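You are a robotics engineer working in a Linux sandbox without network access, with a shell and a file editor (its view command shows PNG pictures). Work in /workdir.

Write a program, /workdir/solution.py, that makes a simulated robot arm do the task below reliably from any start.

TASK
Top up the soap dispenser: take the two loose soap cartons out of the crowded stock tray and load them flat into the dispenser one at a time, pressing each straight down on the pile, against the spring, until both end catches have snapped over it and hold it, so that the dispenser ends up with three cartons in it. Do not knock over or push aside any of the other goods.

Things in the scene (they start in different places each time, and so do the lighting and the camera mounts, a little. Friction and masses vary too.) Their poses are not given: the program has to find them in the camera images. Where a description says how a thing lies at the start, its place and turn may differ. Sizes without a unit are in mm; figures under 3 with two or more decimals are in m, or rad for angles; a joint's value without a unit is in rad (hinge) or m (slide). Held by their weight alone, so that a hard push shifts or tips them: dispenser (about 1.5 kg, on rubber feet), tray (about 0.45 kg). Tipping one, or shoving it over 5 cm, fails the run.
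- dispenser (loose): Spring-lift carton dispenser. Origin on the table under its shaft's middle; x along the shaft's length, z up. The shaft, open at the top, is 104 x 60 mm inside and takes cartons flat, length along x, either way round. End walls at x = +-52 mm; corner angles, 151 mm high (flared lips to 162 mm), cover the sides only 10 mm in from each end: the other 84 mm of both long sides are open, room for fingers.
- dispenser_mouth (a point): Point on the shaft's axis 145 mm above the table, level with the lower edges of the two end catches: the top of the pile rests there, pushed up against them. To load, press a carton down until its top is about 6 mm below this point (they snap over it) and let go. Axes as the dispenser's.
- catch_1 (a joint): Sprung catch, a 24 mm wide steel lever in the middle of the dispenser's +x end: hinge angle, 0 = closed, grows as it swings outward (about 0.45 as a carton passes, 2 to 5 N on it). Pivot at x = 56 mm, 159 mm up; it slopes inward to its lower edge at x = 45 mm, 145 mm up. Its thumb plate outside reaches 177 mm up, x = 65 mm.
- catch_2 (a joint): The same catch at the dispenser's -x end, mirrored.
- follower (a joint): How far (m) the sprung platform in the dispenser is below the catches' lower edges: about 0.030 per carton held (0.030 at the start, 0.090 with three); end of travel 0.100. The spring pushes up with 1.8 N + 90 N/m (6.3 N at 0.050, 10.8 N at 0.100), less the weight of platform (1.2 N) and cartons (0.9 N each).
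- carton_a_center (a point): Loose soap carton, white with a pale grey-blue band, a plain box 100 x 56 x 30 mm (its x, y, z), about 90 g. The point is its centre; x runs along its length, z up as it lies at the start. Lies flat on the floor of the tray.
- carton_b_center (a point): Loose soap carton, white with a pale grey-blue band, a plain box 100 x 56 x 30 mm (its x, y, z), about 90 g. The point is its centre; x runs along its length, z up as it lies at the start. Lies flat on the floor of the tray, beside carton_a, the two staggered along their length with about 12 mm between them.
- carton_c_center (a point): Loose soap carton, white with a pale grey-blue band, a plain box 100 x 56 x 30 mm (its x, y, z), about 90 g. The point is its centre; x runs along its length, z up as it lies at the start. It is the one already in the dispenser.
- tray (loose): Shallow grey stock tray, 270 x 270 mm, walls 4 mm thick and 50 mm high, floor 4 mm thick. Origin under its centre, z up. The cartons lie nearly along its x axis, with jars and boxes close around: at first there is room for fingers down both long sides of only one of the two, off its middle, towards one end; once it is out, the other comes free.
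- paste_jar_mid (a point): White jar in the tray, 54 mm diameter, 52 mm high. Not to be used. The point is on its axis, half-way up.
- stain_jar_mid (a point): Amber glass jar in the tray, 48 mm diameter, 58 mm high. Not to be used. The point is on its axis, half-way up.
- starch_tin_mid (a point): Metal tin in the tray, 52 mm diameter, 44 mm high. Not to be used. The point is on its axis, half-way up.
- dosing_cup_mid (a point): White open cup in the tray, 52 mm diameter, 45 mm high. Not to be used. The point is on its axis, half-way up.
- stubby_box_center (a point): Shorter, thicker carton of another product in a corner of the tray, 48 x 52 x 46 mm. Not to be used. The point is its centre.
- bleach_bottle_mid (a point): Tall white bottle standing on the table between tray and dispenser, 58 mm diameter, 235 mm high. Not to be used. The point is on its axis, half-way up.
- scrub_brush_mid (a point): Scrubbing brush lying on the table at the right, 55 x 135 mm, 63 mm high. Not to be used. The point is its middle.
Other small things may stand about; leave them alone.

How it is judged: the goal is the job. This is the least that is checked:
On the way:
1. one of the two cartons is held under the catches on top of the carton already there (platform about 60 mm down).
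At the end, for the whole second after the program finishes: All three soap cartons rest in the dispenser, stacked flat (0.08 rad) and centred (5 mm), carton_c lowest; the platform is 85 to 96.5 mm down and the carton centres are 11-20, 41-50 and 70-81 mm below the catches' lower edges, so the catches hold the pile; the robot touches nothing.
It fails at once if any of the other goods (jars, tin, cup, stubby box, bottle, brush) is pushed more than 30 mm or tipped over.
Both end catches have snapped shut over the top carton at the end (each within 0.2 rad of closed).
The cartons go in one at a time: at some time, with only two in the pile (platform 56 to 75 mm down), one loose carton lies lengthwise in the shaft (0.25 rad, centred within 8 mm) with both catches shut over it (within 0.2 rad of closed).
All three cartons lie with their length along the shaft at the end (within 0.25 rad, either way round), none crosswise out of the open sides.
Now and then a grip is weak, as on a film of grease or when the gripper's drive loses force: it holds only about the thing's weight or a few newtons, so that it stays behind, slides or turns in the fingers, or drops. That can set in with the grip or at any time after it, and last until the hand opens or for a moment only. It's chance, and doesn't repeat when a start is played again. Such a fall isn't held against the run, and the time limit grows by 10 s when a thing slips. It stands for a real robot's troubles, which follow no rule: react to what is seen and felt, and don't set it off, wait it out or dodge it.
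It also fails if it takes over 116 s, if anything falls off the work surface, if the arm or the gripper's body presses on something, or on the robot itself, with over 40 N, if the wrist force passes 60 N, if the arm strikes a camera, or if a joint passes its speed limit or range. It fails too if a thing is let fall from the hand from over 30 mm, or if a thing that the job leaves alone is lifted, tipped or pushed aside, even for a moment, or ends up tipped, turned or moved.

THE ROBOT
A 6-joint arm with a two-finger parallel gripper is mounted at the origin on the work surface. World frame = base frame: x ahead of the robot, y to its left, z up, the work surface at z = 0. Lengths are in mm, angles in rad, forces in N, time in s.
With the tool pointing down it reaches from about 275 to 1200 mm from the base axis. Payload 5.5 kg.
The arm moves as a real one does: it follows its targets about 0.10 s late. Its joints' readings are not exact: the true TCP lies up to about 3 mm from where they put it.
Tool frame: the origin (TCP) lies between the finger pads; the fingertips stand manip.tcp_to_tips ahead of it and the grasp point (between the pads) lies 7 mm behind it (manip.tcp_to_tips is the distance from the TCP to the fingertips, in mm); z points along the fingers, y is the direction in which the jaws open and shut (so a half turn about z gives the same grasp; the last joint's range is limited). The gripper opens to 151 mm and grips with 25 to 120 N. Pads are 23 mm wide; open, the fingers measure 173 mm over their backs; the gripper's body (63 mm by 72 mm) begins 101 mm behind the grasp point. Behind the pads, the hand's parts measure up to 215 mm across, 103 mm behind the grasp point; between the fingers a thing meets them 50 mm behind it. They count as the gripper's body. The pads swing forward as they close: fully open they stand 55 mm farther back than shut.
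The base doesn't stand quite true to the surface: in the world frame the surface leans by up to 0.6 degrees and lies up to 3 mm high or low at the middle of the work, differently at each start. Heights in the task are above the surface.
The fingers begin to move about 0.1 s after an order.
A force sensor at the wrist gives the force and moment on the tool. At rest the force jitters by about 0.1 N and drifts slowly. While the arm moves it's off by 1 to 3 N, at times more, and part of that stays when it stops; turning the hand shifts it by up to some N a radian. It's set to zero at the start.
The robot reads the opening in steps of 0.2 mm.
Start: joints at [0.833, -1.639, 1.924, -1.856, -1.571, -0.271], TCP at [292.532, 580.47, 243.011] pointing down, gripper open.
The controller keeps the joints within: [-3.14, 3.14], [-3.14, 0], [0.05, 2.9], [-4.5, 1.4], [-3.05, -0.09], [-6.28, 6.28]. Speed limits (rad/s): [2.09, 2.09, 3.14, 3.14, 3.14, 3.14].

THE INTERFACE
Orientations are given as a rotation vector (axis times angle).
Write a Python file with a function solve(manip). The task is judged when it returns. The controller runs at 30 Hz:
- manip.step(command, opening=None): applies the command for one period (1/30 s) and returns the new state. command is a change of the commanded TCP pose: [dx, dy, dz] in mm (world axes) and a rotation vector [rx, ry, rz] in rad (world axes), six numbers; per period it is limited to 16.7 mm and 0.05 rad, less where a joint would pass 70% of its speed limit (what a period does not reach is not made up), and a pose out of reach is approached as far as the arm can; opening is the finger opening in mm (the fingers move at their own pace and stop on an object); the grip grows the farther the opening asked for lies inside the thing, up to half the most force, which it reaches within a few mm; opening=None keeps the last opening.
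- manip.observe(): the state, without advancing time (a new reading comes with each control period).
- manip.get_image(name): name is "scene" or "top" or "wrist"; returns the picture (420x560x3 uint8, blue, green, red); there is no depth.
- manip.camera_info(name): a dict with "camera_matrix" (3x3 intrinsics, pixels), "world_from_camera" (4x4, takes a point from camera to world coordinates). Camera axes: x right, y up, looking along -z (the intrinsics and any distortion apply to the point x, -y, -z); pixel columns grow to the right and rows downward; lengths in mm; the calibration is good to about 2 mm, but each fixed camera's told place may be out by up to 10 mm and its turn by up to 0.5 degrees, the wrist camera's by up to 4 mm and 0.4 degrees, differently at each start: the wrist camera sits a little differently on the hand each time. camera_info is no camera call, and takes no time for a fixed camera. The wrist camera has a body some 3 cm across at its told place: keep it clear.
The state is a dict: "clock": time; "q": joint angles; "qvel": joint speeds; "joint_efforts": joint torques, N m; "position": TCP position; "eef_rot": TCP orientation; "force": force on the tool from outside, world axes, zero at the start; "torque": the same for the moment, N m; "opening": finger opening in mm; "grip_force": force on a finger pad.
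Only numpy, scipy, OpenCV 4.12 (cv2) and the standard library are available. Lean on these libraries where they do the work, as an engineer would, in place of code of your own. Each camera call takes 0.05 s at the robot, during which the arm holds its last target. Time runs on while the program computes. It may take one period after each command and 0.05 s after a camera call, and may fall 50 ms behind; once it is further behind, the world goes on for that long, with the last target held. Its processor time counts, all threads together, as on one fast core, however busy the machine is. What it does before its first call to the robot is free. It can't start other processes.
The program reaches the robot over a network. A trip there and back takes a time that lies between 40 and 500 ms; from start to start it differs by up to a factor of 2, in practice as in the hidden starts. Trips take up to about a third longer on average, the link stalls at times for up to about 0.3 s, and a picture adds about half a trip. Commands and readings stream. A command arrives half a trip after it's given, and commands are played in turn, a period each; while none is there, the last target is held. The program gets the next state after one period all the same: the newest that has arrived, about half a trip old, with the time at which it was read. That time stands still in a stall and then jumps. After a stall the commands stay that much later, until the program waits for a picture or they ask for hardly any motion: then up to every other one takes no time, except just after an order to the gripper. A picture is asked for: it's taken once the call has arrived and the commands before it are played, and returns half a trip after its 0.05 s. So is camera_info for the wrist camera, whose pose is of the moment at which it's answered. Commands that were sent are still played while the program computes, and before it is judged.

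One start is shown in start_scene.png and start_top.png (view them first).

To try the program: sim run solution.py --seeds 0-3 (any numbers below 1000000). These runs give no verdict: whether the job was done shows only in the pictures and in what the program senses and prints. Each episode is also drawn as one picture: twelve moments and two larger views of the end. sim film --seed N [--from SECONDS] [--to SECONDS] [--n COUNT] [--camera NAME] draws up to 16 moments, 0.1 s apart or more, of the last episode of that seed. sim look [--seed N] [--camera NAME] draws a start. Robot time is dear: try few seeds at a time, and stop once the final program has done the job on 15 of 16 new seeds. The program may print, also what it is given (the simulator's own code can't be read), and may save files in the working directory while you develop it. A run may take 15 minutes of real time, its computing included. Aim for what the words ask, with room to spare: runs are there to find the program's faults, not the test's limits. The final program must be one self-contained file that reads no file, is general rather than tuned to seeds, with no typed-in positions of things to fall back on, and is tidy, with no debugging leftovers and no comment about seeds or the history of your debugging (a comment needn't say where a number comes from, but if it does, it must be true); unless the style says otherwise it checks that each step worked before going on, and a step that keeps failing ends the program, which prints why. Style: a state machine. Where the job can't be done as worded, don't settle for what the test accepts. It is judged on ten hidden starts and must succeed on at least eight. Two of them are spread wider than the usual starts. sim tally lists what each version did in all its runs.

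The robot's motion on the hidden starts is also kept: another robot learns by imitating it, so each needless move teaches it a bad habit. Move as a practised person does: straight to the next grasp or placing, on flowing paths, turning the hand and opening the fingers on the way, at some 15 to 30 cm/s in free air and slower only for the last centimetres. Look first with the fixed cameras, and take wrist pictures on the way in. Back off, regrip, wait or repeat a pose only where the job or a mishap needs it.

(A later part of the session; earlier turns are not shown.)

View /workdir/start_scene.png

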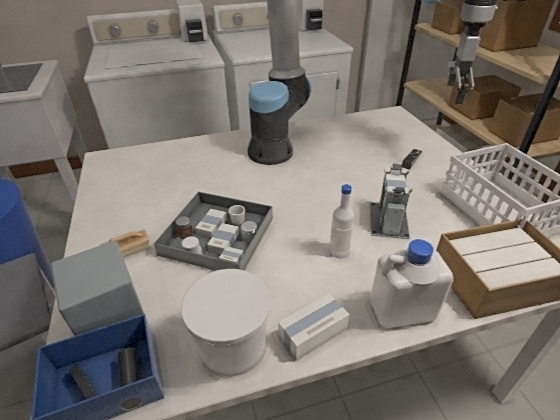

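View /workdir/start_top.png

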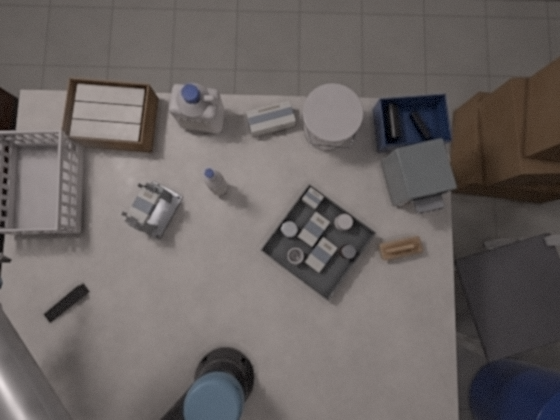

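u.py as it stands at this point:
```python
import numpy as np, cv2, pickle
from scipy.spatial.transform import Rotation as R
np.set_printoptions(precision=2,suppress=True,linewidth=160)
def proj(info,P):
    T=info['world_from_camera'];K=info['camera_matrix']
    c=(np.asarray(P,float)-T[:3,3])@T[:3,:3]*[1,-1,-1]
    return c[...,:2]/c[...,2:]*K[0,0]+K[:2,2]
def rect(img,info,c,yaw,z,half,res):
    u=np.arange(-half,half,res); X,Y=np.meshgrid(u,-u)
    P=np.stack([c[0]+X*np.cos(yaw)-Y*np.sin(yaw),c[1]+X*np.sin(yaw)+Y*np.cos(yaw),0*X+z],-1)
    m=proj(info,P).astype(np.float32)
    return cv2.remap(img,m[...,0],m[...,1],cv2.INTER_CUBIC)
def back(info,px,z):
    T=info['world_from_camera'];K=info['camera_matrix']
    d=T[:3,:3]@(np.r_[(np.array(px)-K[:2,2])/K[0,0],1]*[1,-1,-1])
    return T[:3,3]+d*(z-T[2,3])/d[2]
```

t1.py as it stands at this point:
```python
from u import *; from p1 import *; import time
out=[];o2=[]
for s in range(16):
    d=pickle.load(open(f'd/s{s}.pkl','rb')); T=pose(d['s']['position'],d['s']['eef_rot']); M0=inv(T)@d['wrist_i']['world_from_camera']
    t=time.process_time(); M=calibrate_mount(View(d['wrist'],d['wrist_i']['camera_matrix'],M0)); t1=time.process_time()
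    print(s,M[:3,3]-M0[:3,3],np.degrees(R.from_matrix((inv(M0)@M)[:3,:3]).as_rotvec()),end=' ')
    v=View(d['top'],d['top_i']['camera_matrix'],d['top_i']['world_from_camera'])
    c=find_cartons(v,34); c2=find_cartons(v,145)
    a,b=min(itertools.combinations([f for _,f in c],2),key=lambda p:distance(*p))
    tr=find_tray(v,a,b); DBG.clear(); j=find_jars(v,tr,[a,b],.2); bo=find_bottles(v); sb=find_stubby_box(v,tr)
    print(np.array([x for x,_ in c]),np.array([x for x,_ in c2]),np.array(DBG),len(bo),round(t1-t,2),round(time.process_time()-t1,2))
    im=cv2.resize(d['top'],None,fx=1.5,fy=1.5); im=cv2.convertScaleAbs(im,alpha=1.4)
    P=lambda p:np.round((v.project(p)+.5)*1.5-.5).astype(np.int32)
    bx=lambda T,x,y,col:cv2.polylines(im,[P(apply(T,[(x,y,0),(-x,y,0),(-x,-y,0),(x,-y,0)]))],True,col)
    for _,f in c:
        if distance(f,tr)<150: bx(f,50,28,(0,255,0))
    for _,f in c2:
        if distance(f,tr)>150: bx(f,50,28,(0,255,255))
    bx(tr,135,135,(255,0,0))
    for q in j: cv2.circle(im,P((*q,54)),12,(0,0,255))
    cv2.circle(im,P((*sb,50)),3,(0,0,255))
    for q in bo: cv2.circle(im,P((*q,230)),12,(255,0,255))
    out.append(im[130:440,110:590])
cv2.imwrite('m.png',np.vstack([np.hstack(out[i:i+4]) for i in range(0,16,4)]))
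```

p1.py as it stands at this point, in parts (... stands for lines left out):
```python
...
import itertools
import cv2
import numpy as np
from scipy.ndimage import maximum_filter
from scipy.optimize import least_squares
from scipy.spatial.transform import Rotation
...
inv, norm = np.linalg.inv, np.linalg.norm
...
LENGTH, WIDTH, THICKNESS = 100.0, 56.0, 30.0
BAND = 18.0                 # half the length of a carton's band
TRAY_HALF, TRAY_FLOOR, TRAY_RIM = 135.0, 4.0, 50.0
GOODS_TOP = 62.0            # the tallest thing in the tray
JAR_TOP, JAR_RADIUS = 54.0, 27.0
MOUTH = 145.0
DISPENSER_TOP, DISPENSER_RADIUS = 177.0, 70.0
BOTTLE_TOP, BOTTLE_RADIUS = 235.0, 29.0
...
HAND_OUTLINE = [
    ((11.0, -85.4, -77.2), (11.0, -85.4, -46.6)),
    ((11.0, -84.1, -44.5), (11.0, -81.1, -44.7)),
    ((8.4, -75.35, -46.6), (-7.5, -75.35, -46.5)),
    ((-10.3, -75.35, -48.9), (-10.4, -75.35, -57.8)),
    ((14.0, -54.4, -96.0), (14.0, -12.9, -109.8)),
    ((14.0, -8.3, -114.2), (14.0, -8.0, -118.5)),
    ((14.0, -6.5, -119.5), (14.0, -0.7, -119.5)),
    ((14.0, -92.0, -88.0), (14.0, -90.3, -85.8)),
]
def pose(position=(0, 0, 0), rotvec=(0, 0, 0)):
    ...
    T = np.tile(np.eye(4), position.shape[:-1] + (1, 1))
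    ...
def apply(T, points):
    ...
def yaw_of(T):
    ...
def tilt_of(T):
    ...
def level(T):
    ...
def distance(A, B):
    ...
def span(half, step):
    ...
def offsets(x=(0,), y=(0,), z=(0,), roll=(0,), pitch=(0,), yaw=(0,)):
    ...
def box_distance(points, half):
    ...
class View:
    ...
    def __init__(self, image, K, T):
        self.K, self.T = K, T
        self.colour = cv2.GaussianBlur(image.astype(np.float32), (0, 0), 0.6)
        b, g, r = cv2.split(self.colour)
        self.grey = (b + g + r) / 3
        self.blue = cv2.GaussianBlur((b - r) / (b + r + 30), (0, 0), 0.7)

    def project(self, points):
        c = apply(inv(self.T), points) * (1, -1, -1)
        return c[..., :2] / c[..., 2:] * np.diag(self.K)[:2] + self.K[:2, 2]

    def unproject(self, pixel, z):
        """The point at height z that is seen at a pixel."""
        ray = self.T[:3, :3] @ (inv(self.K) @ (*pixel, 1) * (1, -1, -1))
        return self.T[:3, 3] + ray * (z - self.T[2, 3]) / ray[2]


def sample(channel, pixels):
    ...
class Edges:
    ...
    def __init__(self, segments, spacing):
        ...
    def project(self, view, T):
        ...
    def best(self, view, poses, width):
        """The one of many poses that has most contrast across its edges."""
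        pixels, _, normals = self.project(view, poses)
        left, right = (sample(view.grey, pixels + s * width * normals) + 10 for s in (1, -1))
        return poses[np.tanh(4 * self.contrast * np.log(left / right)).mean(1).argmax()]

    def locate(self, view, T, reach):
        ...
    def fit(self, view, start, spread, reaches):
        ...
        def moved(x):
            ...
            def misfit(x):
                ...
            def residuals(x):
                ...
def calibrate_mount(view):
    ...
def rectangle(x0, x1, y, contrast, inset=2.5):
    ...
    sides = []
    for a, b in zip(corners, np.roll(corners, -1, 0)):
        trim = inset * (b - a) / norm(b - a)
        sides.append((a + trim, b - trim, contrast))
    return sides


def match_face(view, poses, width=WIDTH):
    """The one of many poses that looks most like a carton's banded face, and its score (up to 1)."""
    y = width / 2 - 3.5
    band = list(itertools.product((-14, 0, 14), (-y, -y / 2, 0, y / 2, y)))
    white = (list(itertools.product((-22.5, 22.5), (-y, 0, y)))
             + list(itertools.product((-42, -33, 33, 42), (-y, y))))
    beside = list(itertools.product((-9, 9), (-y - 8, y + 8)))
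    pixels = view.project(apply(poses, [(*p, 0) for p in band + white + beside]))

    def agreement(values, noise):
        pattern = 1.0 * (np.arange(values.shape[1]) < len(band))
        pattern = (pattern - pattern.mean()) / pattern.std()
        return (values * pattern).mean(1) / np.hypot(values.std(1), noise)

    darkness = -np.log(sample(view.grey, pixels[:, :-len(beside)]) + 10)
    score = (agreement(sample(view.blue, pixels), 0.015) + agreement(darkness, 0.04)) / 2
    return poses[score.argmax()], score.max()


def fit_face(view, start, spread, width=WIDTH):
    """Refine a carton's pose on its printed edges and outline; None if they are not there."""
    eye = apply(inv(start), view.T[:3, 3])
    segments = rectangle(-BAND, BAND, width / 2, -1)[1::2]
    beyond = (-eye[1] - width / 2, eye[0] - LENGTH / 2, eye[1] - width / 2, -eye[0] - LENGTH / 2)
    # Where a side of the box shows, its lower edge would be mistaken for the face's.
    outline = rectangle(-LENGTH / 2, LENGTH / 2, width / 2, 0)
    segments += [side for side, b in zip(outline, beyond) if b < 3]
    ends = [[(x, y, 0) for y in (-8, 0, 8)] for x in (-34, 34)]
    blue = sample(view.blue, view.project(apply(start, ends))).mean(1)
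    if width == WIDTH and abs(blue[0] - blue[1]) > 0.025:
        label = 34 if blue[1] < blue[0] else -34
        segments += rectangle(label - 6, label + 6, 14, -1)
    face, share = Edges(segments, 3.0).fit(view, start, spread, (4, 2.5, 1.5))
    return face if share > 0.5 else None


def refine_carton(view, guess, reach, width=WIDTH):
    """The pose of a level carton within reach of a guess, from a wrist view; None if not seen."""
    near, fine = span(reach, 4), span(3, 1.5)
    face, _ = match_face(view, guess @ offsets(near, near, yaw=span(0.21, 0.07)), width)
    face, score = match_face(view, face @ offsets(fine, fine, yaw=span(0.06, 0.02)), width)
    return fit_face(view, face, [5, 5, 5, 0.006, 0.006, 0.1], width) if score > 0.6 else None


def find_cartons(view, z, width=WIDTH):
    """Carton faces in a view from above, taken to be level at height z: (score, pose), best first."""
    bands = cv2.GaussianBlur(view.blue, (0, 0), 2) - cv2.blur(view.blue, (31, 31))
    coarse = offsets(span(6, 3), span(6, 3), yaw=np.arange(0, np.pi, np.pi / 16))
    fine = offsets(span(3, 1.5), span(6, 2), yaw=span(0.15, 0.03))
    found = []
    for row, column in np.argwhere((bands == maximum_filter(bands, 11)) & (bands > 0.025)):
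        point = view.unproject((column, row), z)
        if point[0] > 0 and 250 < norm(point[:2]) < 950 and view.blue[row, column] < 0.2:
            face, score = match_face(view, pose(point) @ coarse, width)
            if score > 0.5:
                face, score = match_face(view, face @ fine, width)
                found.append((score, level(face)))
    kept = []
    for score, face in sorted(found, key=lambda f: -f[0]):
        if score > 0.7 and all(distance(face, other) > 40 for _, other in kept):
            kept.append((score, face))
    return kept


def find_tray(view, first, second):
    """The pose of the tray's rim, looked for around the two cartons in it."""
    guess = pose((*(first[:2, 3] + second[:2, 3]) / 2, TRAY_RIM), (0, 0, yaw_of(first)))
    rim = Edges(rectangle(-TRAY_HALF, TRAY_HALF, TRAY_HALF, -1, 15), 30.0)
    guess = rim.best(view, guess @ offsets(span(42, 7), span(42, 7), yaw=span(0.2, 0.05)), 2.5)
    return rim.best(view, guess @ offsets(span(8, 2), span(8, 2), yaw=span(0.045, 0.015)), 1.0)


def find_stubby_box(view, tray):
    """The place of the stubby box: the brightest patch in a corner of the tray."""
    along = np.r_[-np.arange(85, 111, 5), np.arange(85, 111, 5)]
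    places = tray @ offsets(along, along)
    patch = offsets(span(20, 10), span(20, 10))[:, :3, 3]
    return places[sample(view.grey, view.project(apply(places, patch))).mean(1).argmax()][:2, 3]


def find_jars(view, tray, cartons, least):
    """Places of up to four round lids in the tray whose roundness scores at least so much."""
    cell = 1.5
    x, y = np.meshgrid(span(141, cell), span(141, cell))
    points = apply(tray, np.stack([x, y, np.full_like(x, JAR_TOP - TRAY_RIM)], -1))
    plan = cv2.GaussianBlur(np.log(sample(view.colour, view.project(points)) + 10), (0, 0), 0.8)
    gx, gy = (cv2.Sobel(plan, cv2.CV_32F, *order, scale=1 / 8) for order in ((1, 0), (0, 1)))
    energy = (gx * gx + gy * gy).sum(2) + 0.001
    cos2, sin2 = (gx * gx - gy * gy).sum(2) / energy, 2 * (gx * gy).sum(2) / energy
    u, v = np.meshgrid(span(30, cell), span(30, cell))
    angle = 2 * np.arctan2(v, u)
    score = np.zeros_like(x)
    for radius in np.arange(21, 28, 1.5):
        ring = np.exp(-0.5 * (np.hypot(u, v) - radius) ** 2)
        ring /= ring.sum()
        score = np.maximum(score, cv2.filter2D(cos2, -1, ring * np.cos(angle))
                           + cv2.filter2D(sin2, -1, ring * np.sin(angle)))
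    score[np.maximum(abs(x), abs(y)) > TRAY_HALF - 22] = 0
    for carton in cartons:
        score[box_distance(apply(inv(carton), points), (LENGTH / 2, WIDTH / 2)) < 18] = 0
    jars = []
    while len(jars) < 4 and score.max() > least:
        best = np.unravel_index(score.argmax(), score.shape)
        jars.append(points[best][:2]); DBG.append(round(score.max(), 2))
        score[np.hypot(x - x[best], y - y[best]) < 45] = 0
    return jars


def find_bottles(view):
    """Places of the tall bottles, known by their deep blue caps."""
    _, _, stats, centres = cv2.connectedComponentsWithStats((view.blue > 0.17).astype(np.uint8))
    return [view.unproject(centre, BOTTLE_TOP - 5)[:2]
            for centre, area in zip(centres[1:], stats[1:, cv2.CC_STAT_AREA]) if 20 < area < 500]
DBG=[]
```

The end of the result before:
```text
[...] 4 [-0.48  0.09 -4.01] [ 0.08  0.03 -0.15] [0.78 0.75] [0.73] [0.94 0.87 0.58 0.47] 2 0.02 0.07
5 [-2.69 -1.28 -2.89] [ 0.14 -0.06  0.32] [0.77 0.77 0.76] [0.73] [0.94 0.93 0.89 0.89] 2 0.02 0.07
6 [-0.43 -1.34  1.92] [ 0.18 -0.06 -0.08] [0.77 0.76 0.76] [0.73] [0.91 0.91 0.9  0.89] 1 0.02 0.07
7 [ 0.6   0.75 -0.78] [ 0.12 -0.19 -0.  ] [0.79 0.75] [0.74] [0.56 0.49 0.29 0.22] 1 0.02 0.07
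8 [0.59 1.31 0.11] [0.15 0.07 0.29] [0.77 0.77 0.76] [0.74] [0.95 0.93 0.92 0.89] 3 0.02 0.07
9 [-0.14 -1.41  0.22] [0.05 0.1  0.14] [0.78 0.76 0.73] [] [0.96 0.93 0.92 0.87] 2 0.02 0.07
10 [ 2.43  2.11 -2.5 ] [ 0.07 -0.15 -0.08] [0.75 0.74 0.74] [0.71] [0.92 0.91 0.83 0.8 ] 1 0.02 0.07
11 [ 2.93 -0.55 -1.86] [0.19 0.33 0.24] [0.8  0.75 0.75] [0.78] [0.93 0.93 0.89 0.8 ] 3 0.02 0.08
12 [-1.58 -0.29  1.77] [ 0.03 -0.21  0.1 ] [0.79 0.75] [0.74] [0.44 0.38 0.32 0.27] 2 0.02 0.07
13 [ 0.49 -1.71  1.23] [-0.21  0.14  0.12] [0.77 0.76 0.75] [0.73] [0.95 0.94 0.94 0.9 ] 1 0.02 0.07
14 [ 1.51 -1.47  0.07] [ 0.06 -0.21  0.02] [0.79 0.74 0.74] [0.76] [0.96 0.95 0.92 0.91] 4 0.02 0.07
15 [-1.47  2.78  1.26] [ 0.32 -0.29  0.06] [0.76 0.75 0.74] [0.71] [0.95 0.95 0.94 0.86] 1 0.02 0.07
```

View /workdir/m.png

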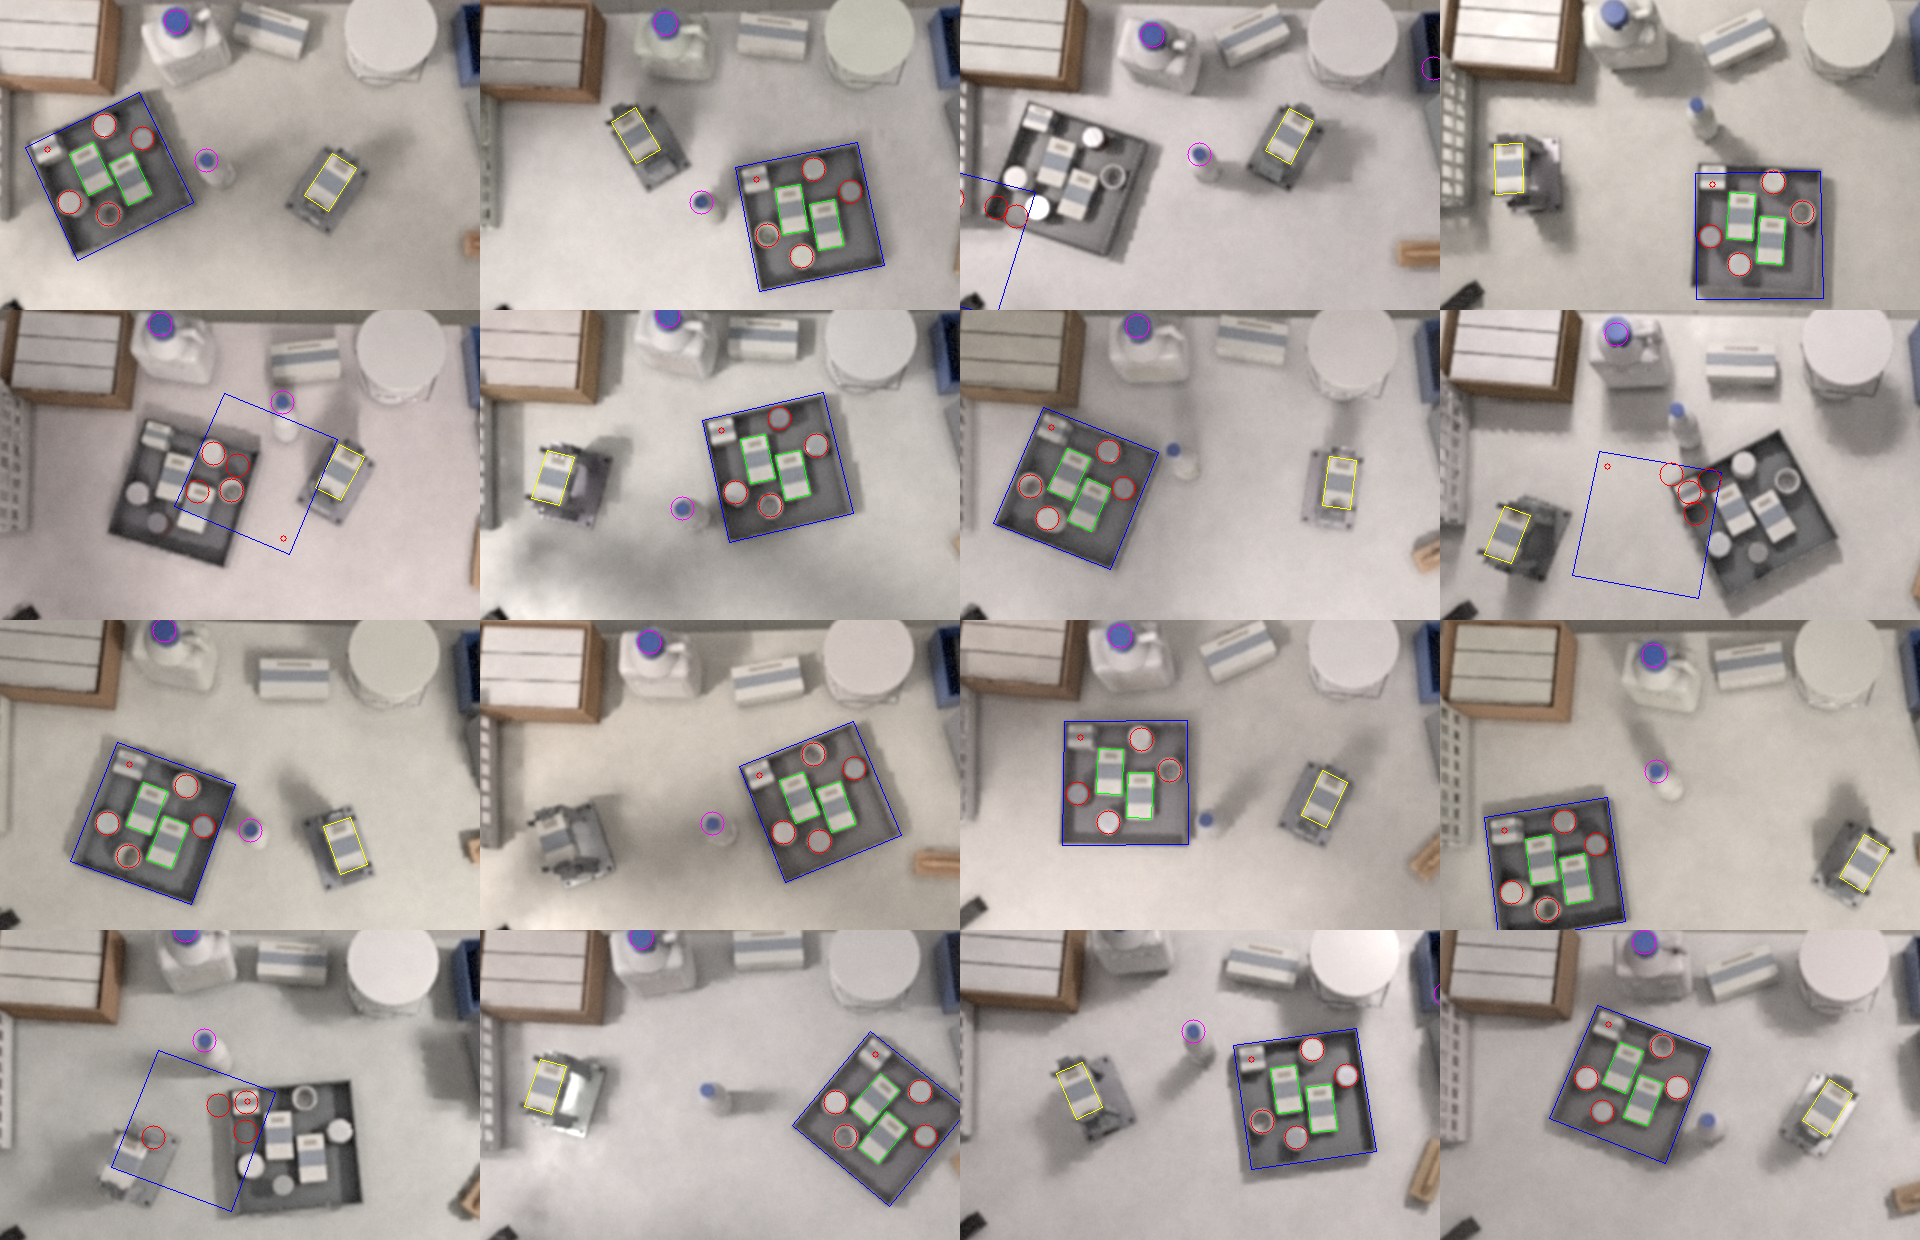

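```bash
cd /workdir; cat > t2.py <<'E'
from u import *; from p1 import *
for s in range(16):
    d=pickle.load(open(f'd/s{s}.pkl','rb'))
    view=View(d['top'],d['top_i']['camera_matrix'],d['top_i']['world_from_camera'])
    bands = cv2.GaussianBlur(view.blue, (0, 0), 2) - cv2.blur(view.blue, (31, 31))
    coarse = offsets(span(6, 3), span(6, 3), yaw=np.arange(0, np.pi, np.pi / 16))
    fine = offsets(span(3, 1.5), span(16, 2), yaw=span(0.15, 0.03)); o=[];caps=[]
    for row, column in np.argwhere((bands == maximum_filter(bands, 11)) & (bands > 0.012)):
        point = view.unproject((column, row), 70)
        if point[0] > 0 and 250 < norm(point[:2]) < 950:
            face, score = match_face(view, pose(point) @ coarse); face, s2 = match_face(view, face @ fine)
            o.append((round(s2,2),round(score,2),round(float(bands[row,column]),3),int(face[0,3]),int(face[1,3])))
            if bands[row,column]>.07 and abs(point[1])<400: caps.append((round(float(bands[row,column]),2),int(point[0]),int(point[1])))
    print(s,len(o),[tuple(map(float,x)) for x in sorted(o)[::-1][:6]],'\n     ',caps)
E
python3 t2.py
```

```text
0 41 [(0.79, 0.78, 0.042, 536.0, -201.0), (0.74, 0.73, 0.254, 888.0, 125.0), (0.73, 0.67, 0.037, 570.0, 301.0), (0.72, 0.68, 0.04, 547.0, 218.0), (0.59, 0.59, 0.017, 546.0, 378.0), (0.56, 0.56, 0.021, 643.0, 345.0)] 
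      [(0.25, 891, 128), (0.08, 783, 316), (0.2, 585, 57)]
1 37 [(0.77, 0.75, 0.039, 635.0, 190.0), (0.74, 0.72, 0.04, 436.0, -212.0), (0.73, 0.72, 0.253, 880.0, 128.0), (0.7, 0.65, 0.033, 470.0, -140.0), (0.58, 0.55, 0.187, 491.0, 38.0), (0.55, 0.53, 0.013, 347.0, -210.0)] 
      [(0.25, 883, 129), (0.08, 766, 327), (0.19, 489, 51)]
2 34 [(0.79, 0.75, 0.037, 642.0, -198.0), (0.75, 0.75, 0.227, 860.0, 104.0), (0.75, 0.69, 0.041, 577.0, 300.0), (0.75, 0.59, 0.092, 302.0, 725.0), (0.62, 0.6, 0.185, 592.0, -14.0), (0.56, 0.56, 0.036, 510.0, 261.0)] 
      [(0.23, 865, 106), (0.08, 785, 318), (0.19, 599, -6)]
3 38 [(0.78, 0.74, 0.044, 531.0, 379.0), (0.76, 0.64, 0.041, 391.0, -181.0), (0.75, 0.66, 0.041, 440.0, -117.0), (0.66, 0.66, 0.137, 878.0, 167.0), (0.65, 0.64, 0.177, 672.0, -24.0), (0.54, 0.51, 0.156, 779.0, -516.0)] 
      [(0.14, 876, 164), (0.08, 771, 307), (0.18, 679, -16)]
4 46 [(0.77, 0.71, 0.039, 577.0, -200.0), (0.75, 0.74, 0.238, 905.0, 193.0), (0.73, 0.66, 0.036, 564.0, 154.0), (0.62, 0.6, 0.2, 739.0, -74.0), (0.56, 0.53, 0.016, 421.0, 135.0), (0.55, 0.55, 0.04, 500.0, 114.0)] 
      [(0.24, 908, 196), (0.07, 767, 309), (0.2, 729, -74)]
5 38 [(0.78, 0.56, 0.075, 289.0, 727.0), (0.77, 0.75, 0.04, 561.0, 340.0), (0.75, 0.73, 0.042, 594.0, -88.0), (0.74, 0.65, 0.038, 558.0, -162.0), (0.71, 0.7, 0.254, 910.0, 102.0), (0.61, 0.6, 0.196, 489.0, 60.0)] 
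      [(0.25, 916, 105), (0.2, 490, 70)]
6 32 [(0.76, 0.73, 0.031, 558.0, -308.0), (0.75, 0.75, 0.039, 504.0, 219.0), (0.74, 0.6, 0.037, 569.0, 264.0), (0.72, 0.72, 0.201, 891.0, 125.0), (0.57, 0.56, 0.15, 628.0, 35.0), (0.54, 0.53, 0.016, 649.0, 239.0)] 
      [(0.2, 897, 131), (0.15, 622, 45)]
7 40 [(0.78, 0.77, 0.049, 426.0, 372.0), (0.72, 0.69, 0.04, 481.0, -183.0), (0.63, 0.61, 0.148, 873.0, 166.0), (0.6, 0.6, 0.038, 500.0, -108.0), (0.6, 0.57, 0.017, 567.0, -61.0), (0.54, 0.52, 0.17, 694.0, 25.0)] 
      [(0.15, 862, 160), (0.08, 770, 315), (0.17, 703, 27)]
8 48 [(0.78, 0.77, 0.237, 898.0, 152.0), (0.77, 0.7, 0.038, 441.0, -244.0), (0.76, 0.69, 0.039, 440.0, 127.0), (0.74, 0.63, 0.037, 510.0, 174.0), (0.62, 0.57, 0.197, 479.0, -32.0), (0.61, 0.61, 0.022, 586.0, 151.0)] 
      [(0.24, 901, 156), (0.07, 777, 307), (0.2, 470, -44)]
9 35 [(0.76, 0.72, 0.044, 554.0, -169.0), (0.74, 0.61, 0.041, 532.0, -246.0), (0.73, 0.72, 0.237, 903.0, 147.0), (0.72, 0.68, 0.039, 477.0, 347.0), (0.57, 0.57, 0.188, 500.0, 15.0), (0.54, 0.53, 0.078, 22.0, -776.0)] 
      [(0.24, 908, 149), (0.08, 783, 315), (0.19, 504, 16)]
10 41 [(0.78, 0.77, 0.221, 862.0, 171.0), (0.74, 0.67, 0.033, 520.0, -274.0), (0.72, 0.72, 0.039, 568.0, 183.0), (0.72, 0.72, 0.037, 518.0, 117.0), (0.61, 0.59, 0.151, 474.0, -37.0), (0.58, 0.57, 0.1, 268.0, 724.0)] 
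      [(0.22, 864, 175), (0.15, 467, -25)]
11 49 [(0.8, 0.79, 0.041, 394.0, -374.0), (0.73, 0.73, 0.26, 851.0, 78.0), (0.73, 0.72, 0.037, 363.0, 232.0), (0.73, 0.7, 0.035, 404.0, 307.0), (0.63, 0.59, 0.231, 607.0, 67.0), (0.62, 0.61, 0.018, 278.0, 234.0)] 
      [(0.26, 854, 78), (0.23, 593, 65)]
12 33 [(0.78, 0.78, 0.04, 427.0, 237.0), (0.76, 0.75, 0.241, 930.0, 121.0), (0.73, 0.66, 0.035, 481.0, -86.0), (0.6, 0.58, 0.193, 676.0, 77.0), (0.55, 0.54, 0.116, 294.0, 712.0), (0.54, 0.53, 0.04, 433.0, -146.0)] 
      [(0.24, 935, 122), (0.08, 775, 321), (0.19, 685, 71)]
13 33 [(0.76, 0.71, 0.039, 560.0, -324.0), (0.75, 0.72, 0.033, 595.0, 380.0), (0.74, 0.6, 0.037, 477.0, -337.0), (0.71, 0.71, 0.22, 922.0, 178.0), (0.63, 0.59, 0.145, 579.0, 22.0), (0.5, 0.48, 0.077, 293.0, 756.0)] 
      [(0.22, 928, 181), (0.15, 583, 36)]
14 31 [(0.78, 0.76, 0.037, 544.0, 253.0), (0.72, 0.59, 0.033, 557.0, -184.0), (0.72, 0.52, 0.036, 521.0, -259.0), (0.64, 0.62, 0.188, 666.0, 18.0), (0.55, 0.53, 0.107, 784.0, -512.0), (0.54, 0.54, 0.072, 39.0, -779.0)] 
      [(0.07, 764, 324), (0.19, 677, 19)]
15 30 [(0.75, 0.74, 0.031, 532.0, -295.0), (0.75, 0.62, 0.039, 542.0, 97.0), (0.73, 0.72, 0.218, 891.0, 106.0), (0.73, 0.71, 0.032, 612.0, 144.0), (0.51, 0.5, 0.028, 821.0, -62.0), (0.5, 0.47, 0.154, 488.0, -37.0)] 
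      [(0.22, 898, 108), (0.15, 501, -43)]
```

```bash
cd /workdir; python3 - <<'E'
s=open('p1.py').read()
def rep(a,b,new):
    global s
    s=s[:s.index(a)]+new+s[s.index(b):]
rep('def match_face','def fit_face','''def match_face(view, poses, width=WIDTH):
    """The one of many poses that looks most like a carton's banded face, and its score (up to 1)."""
    y = width / 2 - 4
    band = list(itertools.product((-13, 0, 13), (-y, -y / 2, 0, y / 2, y)))
    white = (list(itertools.product((-23, 23), (-y, 0, y)))
             + list(itertools.product((-42, -33, 33, 42), (-y, y))))
    pixels = view.project(apply(poses, [(*p, 0) for p in band + white]))

    def agreement(values, noise, most):
        contrast = values[:, :len(band)].mean(1) - values[:, len(band):].mean(1)
        return np.minimum(contrast, most) / 2 / np.hypot(values.std(1), noise)

    score = (agreement(sample(view.blue, pixels), 0.012, 0.16)
             + agreement(sample(view.dark, pixels), 0.04, 0.6)) / 2
    return poses[score.argmax()], score.max()


''')
rep('def find_cartons','def find_stubby','''def find_cartons(view, z, width=WIDTH, centre=(500, 0), reach=600):
    """Carton faces in a view from above, taken to be level at height z: (score, pose), best first."""
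    cell = 4.0
    template = np.tile(np.float32(np.abs(span(44, cell)) < BAND), (2 * int(width / 10) + 1, 1))
    x, y = np.meshgrid(span(reach, cell), span(reach, cell))
    plane = np.stack([x, y, np.zeros_like(x)], -1)
    middles = plane[len(template) // 2:, template.shape[1] // 2:]
    bandness = view.dark + 5 * view.blue
    fine = offsets(span(4, 2), span(6, 2), yaw=span(0.12, 0.04))
    found = []
    for yaw in np.arange(0, np.pi, np.pi / 14):
        frame = pose((*centre, z), (0, 0, yaw))
        plan = sample(bandness, view.project(apply(frame, plane)))
        fit = cv2.matchTemplate(plan, template, cv2.TM_CCOEFF_NORMED)
        for row, column in np.argwhere((fit == maximum_filter(fit, 13)) & (fit > 0.65)):
            guess = frame @ pose(middles[row, column])
            if view.shows(guess[:3, 3]) and guess[0, 3] > 0 and 200 < norm(guess[:2, 3]) < 1000:
                face, score = match_face(view, guess @ fine, width)
                found.append((score, level(face)))
    kept = []
    for score, face in sorted(found, key=lambda f: -f[0]):
        if score > 0.6 and all(distance(face, other) > 50 for _, other in kept):
            kept.append((score, face))
    return kept


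def find_tray(view, first, second):
    """The pose of the tray's rim, looked for around the two cartons in it."""
    guess = pose((*(first[:2, 3] + second[:2, 3]) / 2, TRAY_RIM), (0, 0, yaw_of(first)))
    rim = Edges(rectangle(-TRAY_HALF, TRAY_HALF, TRAY_HALF, -1, 15), 30.0)
    guess = rim.best(view, guess @ offsets(span(42, 6), span(42, 6), yaw=span(0.24, 0.04)), 2.0)
    return rim.best(view, guess @ offsets(span(8, 2), span(8, 2), yaw=span(0.045, 0.015)), 1.0)


''')
rep('def find_bottles','DBG=[]','''def find_bottles(view):
    """Places of the tall bottles, known by their deep blue caps."""
    caps = cv2.GaussianBlur(view.blue, (0, 0), 2) - cv2.blur(view.blue, (31, 31))
    peaks = np.argwhere((caps == maximum_filter(caps, 21)) & (caps > 0.085))
    return [view.unproject(peak[::-1], BOTTLE_TOP - 5)[:2] for peak in peaks]
''')
s=s.replace('''        self.blue = cv2''','''        self.dark = -np.log((self.grey + 10) / 128)
        self.blue = cv2''').replace('''    def unproject(''','''    def shows(self, point):
        pixel = self.project(point)
        return np.all((pixel > 15) & (pixel < np.subtract(self.grey.shape[::-1], 15)))

    def unproject(''').replace("np.tanh(4 *","np.tanh(1.5 *")
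open('p1.py','w').write(s)
E
sed -i 's/for _,f in c\],2)/for _,f in c[:3]],2)/' t1.py; python3 t1.py
```

View /workdir/m.png

```text
0 [ 1.32 -1.51  0.64] [ 0.27 -0.14 -0.15] [0.89 0.86 0.85 0.67 0.66 0.65 0.64 0.64 0.63] [0.87 0.79 0.75 0.69 0.68 0.66 0.63 0.63] [0.94 0.92 0.9  0.83] 9 0.02 0.59
1 [ 1.29  2.54 -0.13] [ 0.12 -0.07 -0.12] [0.88 0.87 0.85 0.65 0.64 0.63 0.62 0.61] [0.85 0.78 0.7  0.64] [0.95 0.95 0.93 0.84] 9 0.02 0.55
2 [ 2.81 -0.66 -1.45] [0.18 0.02 0.28] [0.88 0.87 0.85 0.67 0.66 0.64 0.61] [0.86 0.78 0.74 0.71 0.63 0.61] [0.98 0.97 0.97 0.78] 10 0.03 0.62
3 [-0.07 -1.22  0.06] [ 0.15 -0.46  0.13] [0.88 0.87 0.87 0.7  0.68 0.66 0.65 0.65] [0.85 0.76 0.75 0.71 0.69 0.65 0.62 0.61] [0.95 0.95 0.94 0.88] 11 0.03 0.59
4 [-0.48  0.09 -4.01] [ 0.08  0.03 -0.15] [0.88 0.87 0.87 0.67 0.66 0.66 0.63 0.63] [0.85 0.77 0.77 0.69 0.67 0.64 0.63] [0.95 0.94 0.92 0.87] 9 0.02 0.58
5 [-2.69 -1.28 -2.89] [ 0.14 -0.06  0.32] [0.88 0.87 0.86 0.66 0.65 0.62 0.62] [0.85 0.72 0.72 0.63 0.62 0.62] [0.94 0.94 0.89 0.89] 13 0.03 0.61
6 [-0.38 -1.34  1.94] [ 0.16 -0.06 -0.07] [0.88 0.87 0.85 0.71 0.66 0.65 0.61] [0.83 0.79 0.78 0.72 0.63] [0.91 0.91 0.9  0.9 ] 7 0.02 0.48
7 [ 0.64  0.71 -0.78] [ 0.11 -0.2  -0.  ] [0.89 0.87 0.87 0.65 0.63 0.63 0.63 0.62 0.61] [0.85 0.77 0.74 0.68 0.64 0.61] [0.96 0.95 0.93 0.92] 12 0.02 0.55
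8 [0.59 1.31 0.11] [0.15 0.07 0.29] [0.88 0.88 0.88 0.71 0.67 0.67 0.66 0.66 0.65 0.65 0.64 0.63 0.62 0.62 0.61 0.6 ] [0.85 0.81 0.81 0.71 0.66 0.64 0.64 0.63 0.61 0.61 0.6  0.6 ] [0.95 0.93 0.92 0.89] 11 0.02 0.6
9 [-0.11 -1.41  0.23] [0.04 0.09 0.14] [0.87 0.87 0.82 0.67 0.65 0.61 0.6 ] [0.78 0.77 0.76 0.68 0.62 0.6 ] [0.96 0.93 0.92 0.87] 10 0.02 0.55
10 [ 2.43  2.11 -2.5 ] [ 0.07 -0.15 -0.08] [0.86 0.84 0.84 0.71 0.65 0.65 0.65 0.64] [0.83 0.74 0.73 0.71 0.65 0.61] [0.91 0.91 0.83 0.81] 9 0.02 0.56
11 [ 2.93 -0.57 -1.85] [0.19 0.32 0.24] [0.89 0.88 0.86 0.69 0.68 0.68 0.66 0.65 0.65] [0.87 0.79 0.79 0.73 0.67 0.66 0.65 0.64 0.61] [0.93 0.93 0.89 0.8 ] 9 0.02 0.53
12 [-1.57 -0.28  1.75] [ 0.03 -0.2   0.1 ] [0.88 0.87 0.86 0.67 0.67 0.65 0.64] [0.84 0.74 0.73 0.69 0.68 0.6 ] [0.97 0.96 0.95 0.91] 9 0.02 0.58
13 [ 0.49 -1.71  1.23] [-0.21  0.14  0.12] [0.87 0.86 0.86 0.68 0.67 0.63 0.63] [0.84 0.76 0.74 0.71 0.64] [0.95 0.94 0.94 0.9 ] 6 0.02 0.54
14 [ 1.49 -1.48  0.07] [ 0.07 -0.21  0.02] [0.88 0.87 0.86 0.69 0.64 0.63] [0.85 0.74 0.74 0.67 0.65 0.63 0.6 ] [0.96 0.96 0.92 0.91] 7 0.02 0.51
15 [-1.47  2.78  1.26] [ 0.32 -0.29  0.06] [0.87 0.85 0.85 0.68 0.67] [0.81 0.78 0.75 0.72] [0.95 0.95 0.94 0.85] 4 0.02 0.58
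```

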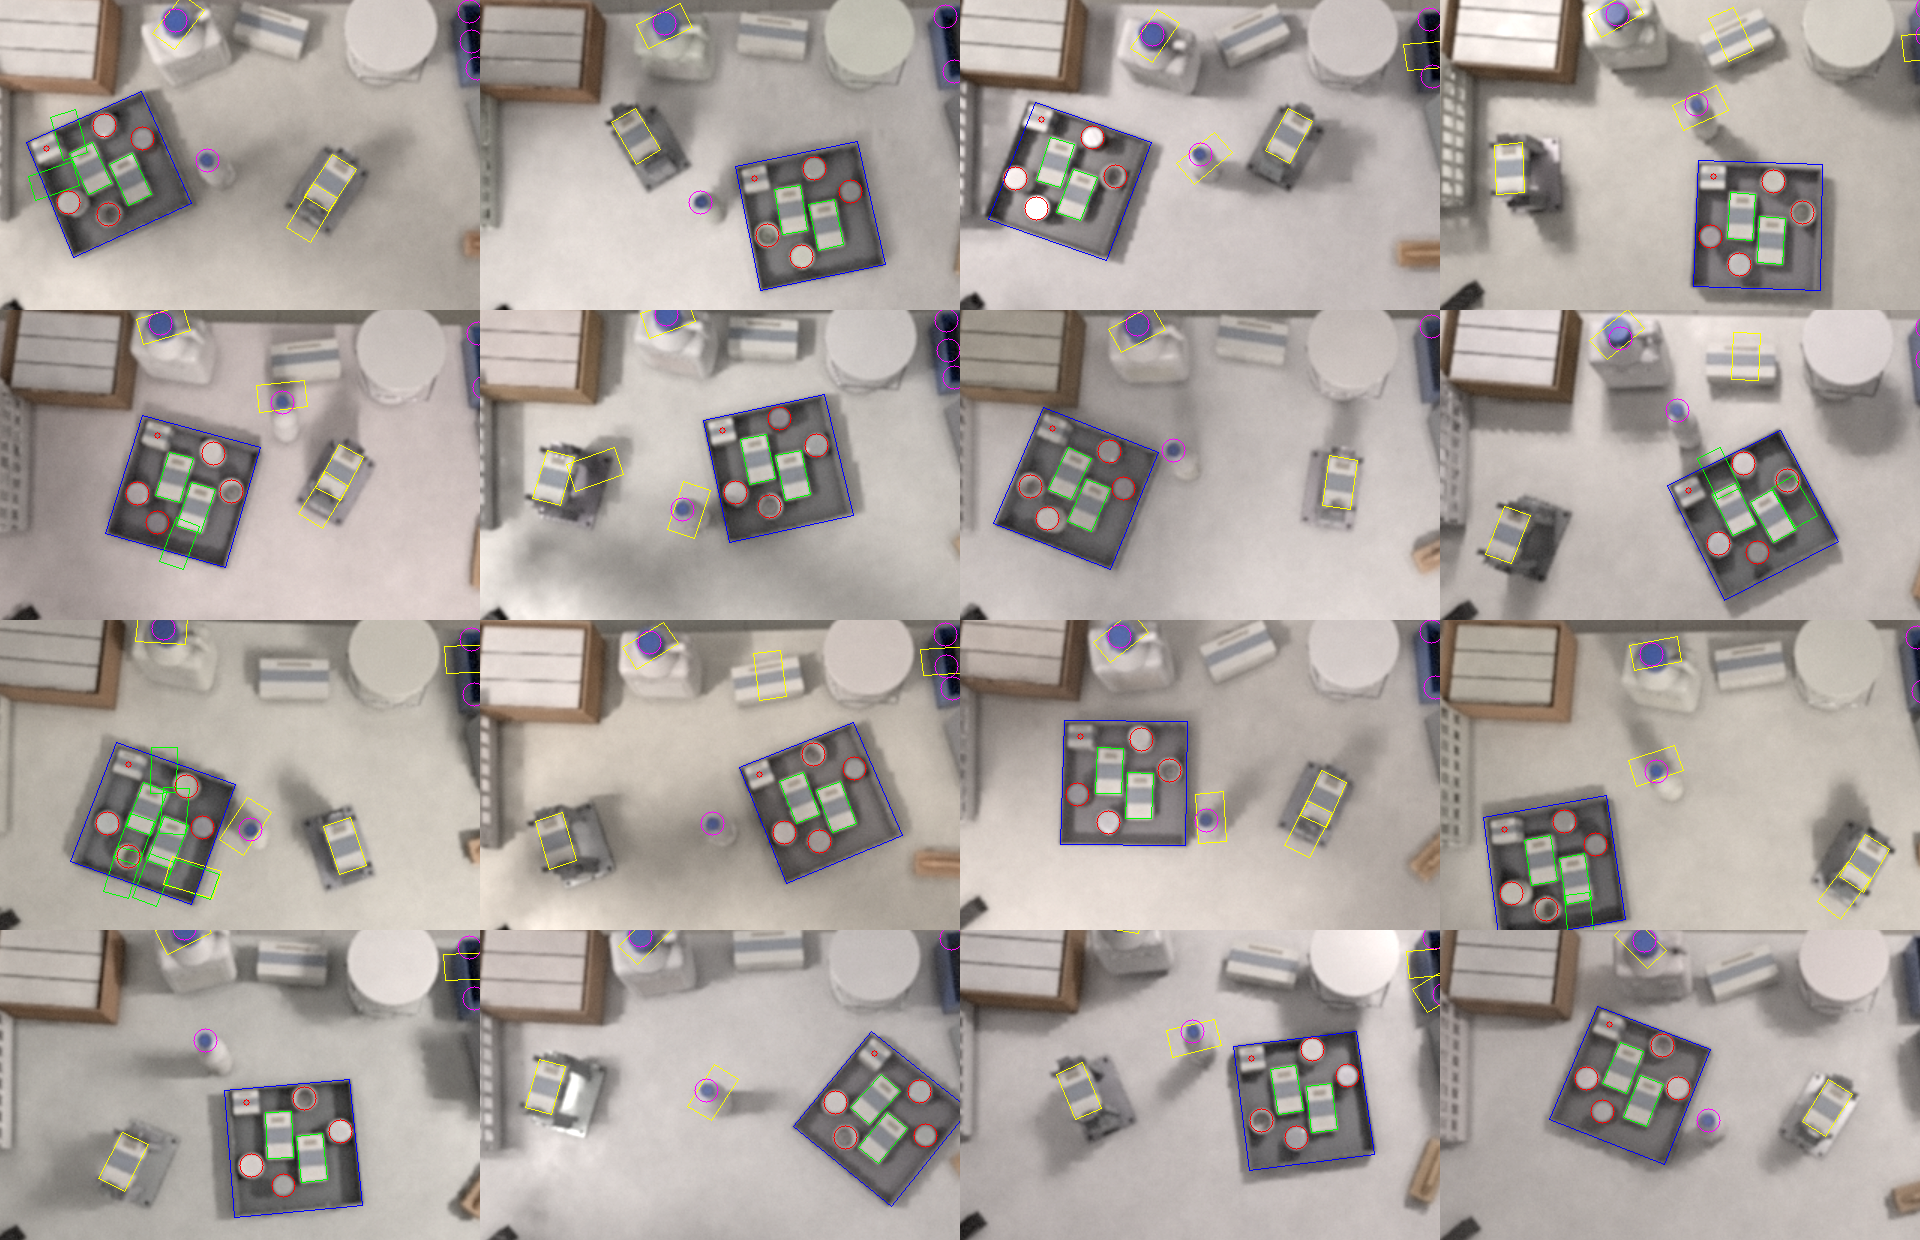

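```bash
cd /workdir; sed -i 's/; DBG.append(round(score.max(), 2))//; /^DBG=\[\]/d' p1.py; cat > p2.py <<'E'


# ---------------------------------------------------------------- the arm

PERIOD = 1 / 30
FAST, NEAR, PRESSING = 280.0, 90.0, 40.0        # mm/s
ACCELERATION, TURN_RATE = 800.0, 1.1
DOWN = pose(rotvec=(np.pi, 0, 0))               # the tool frame, pointing down, in a level frame
PAD_HALF, FINGER, LINK = 11.5, 10.5, 80.0       # half a pad's width, a finger's thickness, its swing


def raised(T, z):
    """T at another height."""
    T = T.copy()
    T[2, 3] = z
    return T


def line(start, end):
    return np.linspace(start, end, max(3, int(norm(end - start))))


class Arm:
    """Timed paths, the gripper and the cameras."""

    def __init__(self, manip):
        self.manip = manip
        self.state = manip.observe()
        self.target = self.measured()
        self.opening = None
        self.K = self.mount = None

    def measured(self):
        return pose(self.state["position"], self.state["eef_rot"])

    def tips(self, opening):
        """How far the fingertips stand ahead of the TCP."""
        return self.manip.tcp_to_tips - LINK + np.sqrt(LINK ** 2 - (opening / 2) ** 2)

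    def step(self, target=None):
        target = self.target if target is None else target
        turn = Rotation.from_matrix(target[:3, :3] @ self.target[:3, :3].T).as_rotvec()
        self.state = self.manip.step(np.r_[target[:3, 3] - self.target[:3, 3], turn], self.opening)
        self.target = target

    def wait(self, condition, seconds):
        for _ in range(int(seconds / PERIOD)):
            self.step()
            if condition(self.state):
                return True
        return False

    def follow(self, legs, goal, turning=0, stop=None):
        """Run through legs of (points, speed) without halting, turning to the goal's orientation
        during the leg numbered `turning`. Returns False if stop(state) cut the move short."""
        points = np.vstack([self.target[:3, 3]] + [p[1:] for p, _ in legs])
        leg = np.concatenate([[0]] + [np.full(len(p) - 1, i) for i, (p, _) in enumerate(legs)])
        speed = np.array([v for _, v in legs], float)[leg]
        steps = np.diff(points, axis=0)
        ds = np.maximum(norm(steps, axis=1), 1e-3)
        start = Rotation.from_matrix(self.target[:3, :3])
        turn = (Rotation.from_matrix(goal[:3, :3]) * start.inv()).as_rotvec()
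        u = np.r_[0, np.cumsum(ds * (leg[1:] == turning))]
        turned = 0.5 - 0.5 * np.cos(np.pi * u / u[-1])
        bend = norm(np.diff(steps / ds[:, None], axis=0), axis=1) / ds[1:]
        speed[1:] = np.minimum(speed[1:], TURN_RATE * ds / (np.diff(turned) * norm(turn) + 1e-9))
        speed[1:-1] = np.minimum(speed[1:-1], np.sqrt(ACCELERATION / bend.clip(1e-6, 0.2)))
        speed[[0, -1]] = 0
        for i in range(len(ds)):
            speed[i + 1] = min(speed[i + 1], np.sqrt(speed[i] ** 2 + 2 * ACCELERATION * ds[i]))
        for i in reversed(range(len(ds))):
            speed[i] = min(speed[i], np.sqrt(speed[i + 1] ** 2 + 2 * ACCELERATION * ds[i]))
        times = np.r_[0, np.cumsum(2 * ds / (speed[1:] + speed[:-1]))]
        for t in np.arange(PERIOD, times[-1] + PERIOD, PERIOD):
            rotation = Rotation.from_rotvec(turn * np.interp(t, times, turned)) * start
            self.step(pose([np.interp(t, times, p) for p in points.T], rotation.as_rotvec()))
            if stop and stop(self.state):
                return False
        return True

    def move(self, goal, speed, stop=None):
        return self.follow([(line(self.target[:3, 3], goal[:3, 3]), speed)], goal, stop=stop)

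    def fixed_view(self, name):
        info = self.manip.camera_info(name)
        image = self.manip.get_image(name)
        return View(image, np.array(info["camera_matrix"]), np.array(info["world_from_camera"]))

    def calibrate(self):
        view = self.fixed_view("wrist")
        view.T = inv(self.measured()) @ view.T
        self.K, self.mount = view.K, calibrate_mount(view)

    def wrist_view(self):
        for _ in range(3):      # the arm trails its target by this much
            self.step()
        image = self.manip.get_image("wrist")
        self.state = self.manip.observe()
        return View(image, self.K, self.measured() @ self.mount)
E
cat > p3.py <<'E'


GRIP_DEPTH=18.0
def solve(manip):
    arm=Arm(manip); top=arm.fixed_view('top'); arm.calibrate()
    c=[f for _,f in find_cartons(top,50)[:3]]
    a,b,m=min(itertools.permutations(c),key=lambda p:distance(p[0],p[1]))
    def at(f,z):
        g=pose(top.unproject(top.project(f[:3,3]),z),(0,0,yaw_of(f)))
        return match_face(top,g@offsets(span(4,1),span(4,1),yaw=span(.1,.02)))[0]
    a,b,m=at(a,34),at(b,34),at(m,145)
    tray=find_tray(top,a,b)
    def arch(goal,z,final=None):
        p0,p3=arm.target[:3,3],goal[:3,3]; t=np.linspace(0,1,150)[:,None]
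        p1,p2=p0.copy(),p3.copy(); p1[2],p2[2]=z
        legs=[((1-t)**3*p0+3*t*(1-t)**2*p1+3*t*t*(1-t)*p2+t**3*p3,FAST)]
        if final: legs.append((line(p3,final[0][:3,3]),final[1]))
        arm.follow(legs,goal)
    np.set_printoptions(precision=2,suppress=True)
    show=lambda n,T:print(n,round(arm.state['clock'],2),T[:3,3],Rotation.from_matrix(T[:3,:3]).as_euler('xyz',degrees=True))
    for f,g in zip(sorted((a,b),key=lambda f:f[:2,3]@a[:2,0]),(-21,0)):
        arm.opening=64
        arch(f@pose((-50,0,100))@DOWN,(400,450)); v=arm.wrist_view(); print('lag',arm.measured()[:3,3]-arm.target[:3,3]); show('coarse',f)
        f=refine_carton(v,f,28); show('carton',f); f=level(f)
        G=f@pose((g,0,arm.tips(56)-GRIP_DEPTH))@DOWN
        arch(raised(G,75),(120,100),(G,NEAR)); arm.opening=46; arm.wait(lambda s:s['grip_force']>30,1.5)
        arm.move(raised(G,100),150)
        side=np.sign(apply(inv(m),f[:3,3])[1])
        arch(raised(m@pose((g-25,side*88,0))@DOWN,290),(450,340)); v=arm.wrist_view()
        h=fit_face(v,arm.measured()@inv(G)@f,[3,1,2,.01,.05,.01]); held=inv(arm.measured())@h; show('exp',inv(G)@f); show('held',held)
        m=refine_carton(v,m,28); show('mouth',m); m=level(m)
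        P=m@pose((0,0,-6))@inv(pose(held[:3,3])@DOWN); show('press',P)
        arch(raised(P,P[2,3]+60),(280,250),(P,PRESSING)); arm.wait(lambda s:False,.2); arm.opening=72; arm.wait(lambda s:s['opening']>60,1)
        arm.move(raised(P,240),150); v=arm.wrist_view(); show('after',refine_carton(v,m,8))
E
cat > dev.py <<'E'
import pickle, time, traceback, numpy as np
ns={'__name__':'sol'}; exec(compile(open('/workdir/solution.py').read(),'solution.py','exec'),ns)
class Rec:
    def __init__(s,m): s.m=m; s.tcp_to_tips=m.tcp_to_tips; s.log=[]; s.pics=[]; s.info={}
    def observe(s): return s.m.observe()
    def step(s,c,opening=None):
        st=s.m.step(c,opening); s.log.append((np.array(c),opening,st)); return st
    def get_image(s,n):
        im=s.m.get_image(n); s.pics.append((n,im,s.m.observe())); return im
    def camera_info(s,n):
        i=s.m.camera_info(n); s.info.setdefault(n,i); return i
def solve(m):
    r=Rec(m)
    try: ns['solve'](r)
    except Exception: print(traceback.format_exc())
    finally:
        f=f'/workdir/d/r{int(time.time()*100)%10**7}.pkl'; print('log',f); pickle.dump((r.log,r.pics,r.info),open(f,'wb'))
E
cat p1.py p2.py p3.py > solution.py; sim run dev.py --seeds 1-2
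```

```text
seed 1: ran (12.94 s, 0.36 s of it while the program computed)
  peaks (forces smoothed over 0.04 s; joint_speed as a share of its limit): {'wrist_N': 17.54, 'joint_speed': 0.39}
  printed:
    lag [-0.01  0.01 -0.02]
    coarse 6.12 [ 437.87 -215.57   34.  ] [0.   0.   9.42]
    carton 6.12 [ 445.8  -231.46   36.61] [ 0.12 -0.08  9.48]
    Traceback (most recent call last):
      File "/workdir/dev.py", line 14, in solve
        try: ns['solve'](r)
             ~~~~~~~~~~~^^^
      File "solution.py", line 457, in solve
        h=fit_face(v,arm.measured()@inv(G)@f,[3,1,2,.01,.05,.01]); held=inv(arm.measured())@h; show('exp',inv(G)@f); show('held',held)
                                                                        ~~~~~~~~~~~~~~~~~~~^~
    ValueError: matmul: Input operand 1 does not have enough dimensions (has 0, gufunc core with signature (n?,k),(k,m?)->(n?,m?) requires 1)
    
    log /workdir/d/r1588559.pkl
seed 2: ran (27.97 s, 0.38 s of it while the program computed)
  peaks (forces smoothed over 0.04 s; joint_speed as a share of its limit): {'wrist_N': 16.09, 'joint_speed': 0.24}
  printed:
    lag [-0.03 -0.01 -0.04]
    coarse 4.17 [512.28 262.73  34.  ] [  0.     0.   -18.59]
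    carton 4.17 [501.83 258.49  39.55] [ -0.07  -0.49 -17.89]
    exp 9.25 [ 21.     0.   -12.06] [-180.    0.    0.]
    held 9.25 [ 21.4    0.18 -12.24] [179.81   1.14  -0.51]
    mouth 9.25 [ 616.88 -194.44  147.22] [  0.05   0.01 -27.86]
    press 9.25 [ 598.04 -184.28  128.97] [180.     0.   -27.86]
    after 13.61 [ 615.17 -193.26  146.6 ] [  0.1   -0.01 -27.8 ]
    lag [-0.03 -0.01 -0.04]
    coarse 16.98 [582.74 312.17  34.  ] [  0.     0.   -15.15]
    carton 16.98 [572.63 308.13  39.53] [  0.17  -0.45 -15.37]
    exp 22.18 [  0.    -0.   -12.06] [-180.    0.    0.]
    held 22.18 [-1.05  0.02 -9.76] [-179.84   -0.16    0.01]
    mouth 22.18 [ 615.8  -194.41  147.07] [  0.03  -0.14 -27.85]
    press 22.18 [ 616.73 -194.88  131.32] [180.     0.   -27.85]
    after 26.56 [ 616.4  -194.52  146.25] [  0.14  -0.07 -27.86]
    log /workdir/d/r1589419.pkl
seed 1 drawn, picture: /workdir/pics/film_20_1.png
seed 2 drawn, picture: /workdir/pics/film_20_2.png
2 run
```

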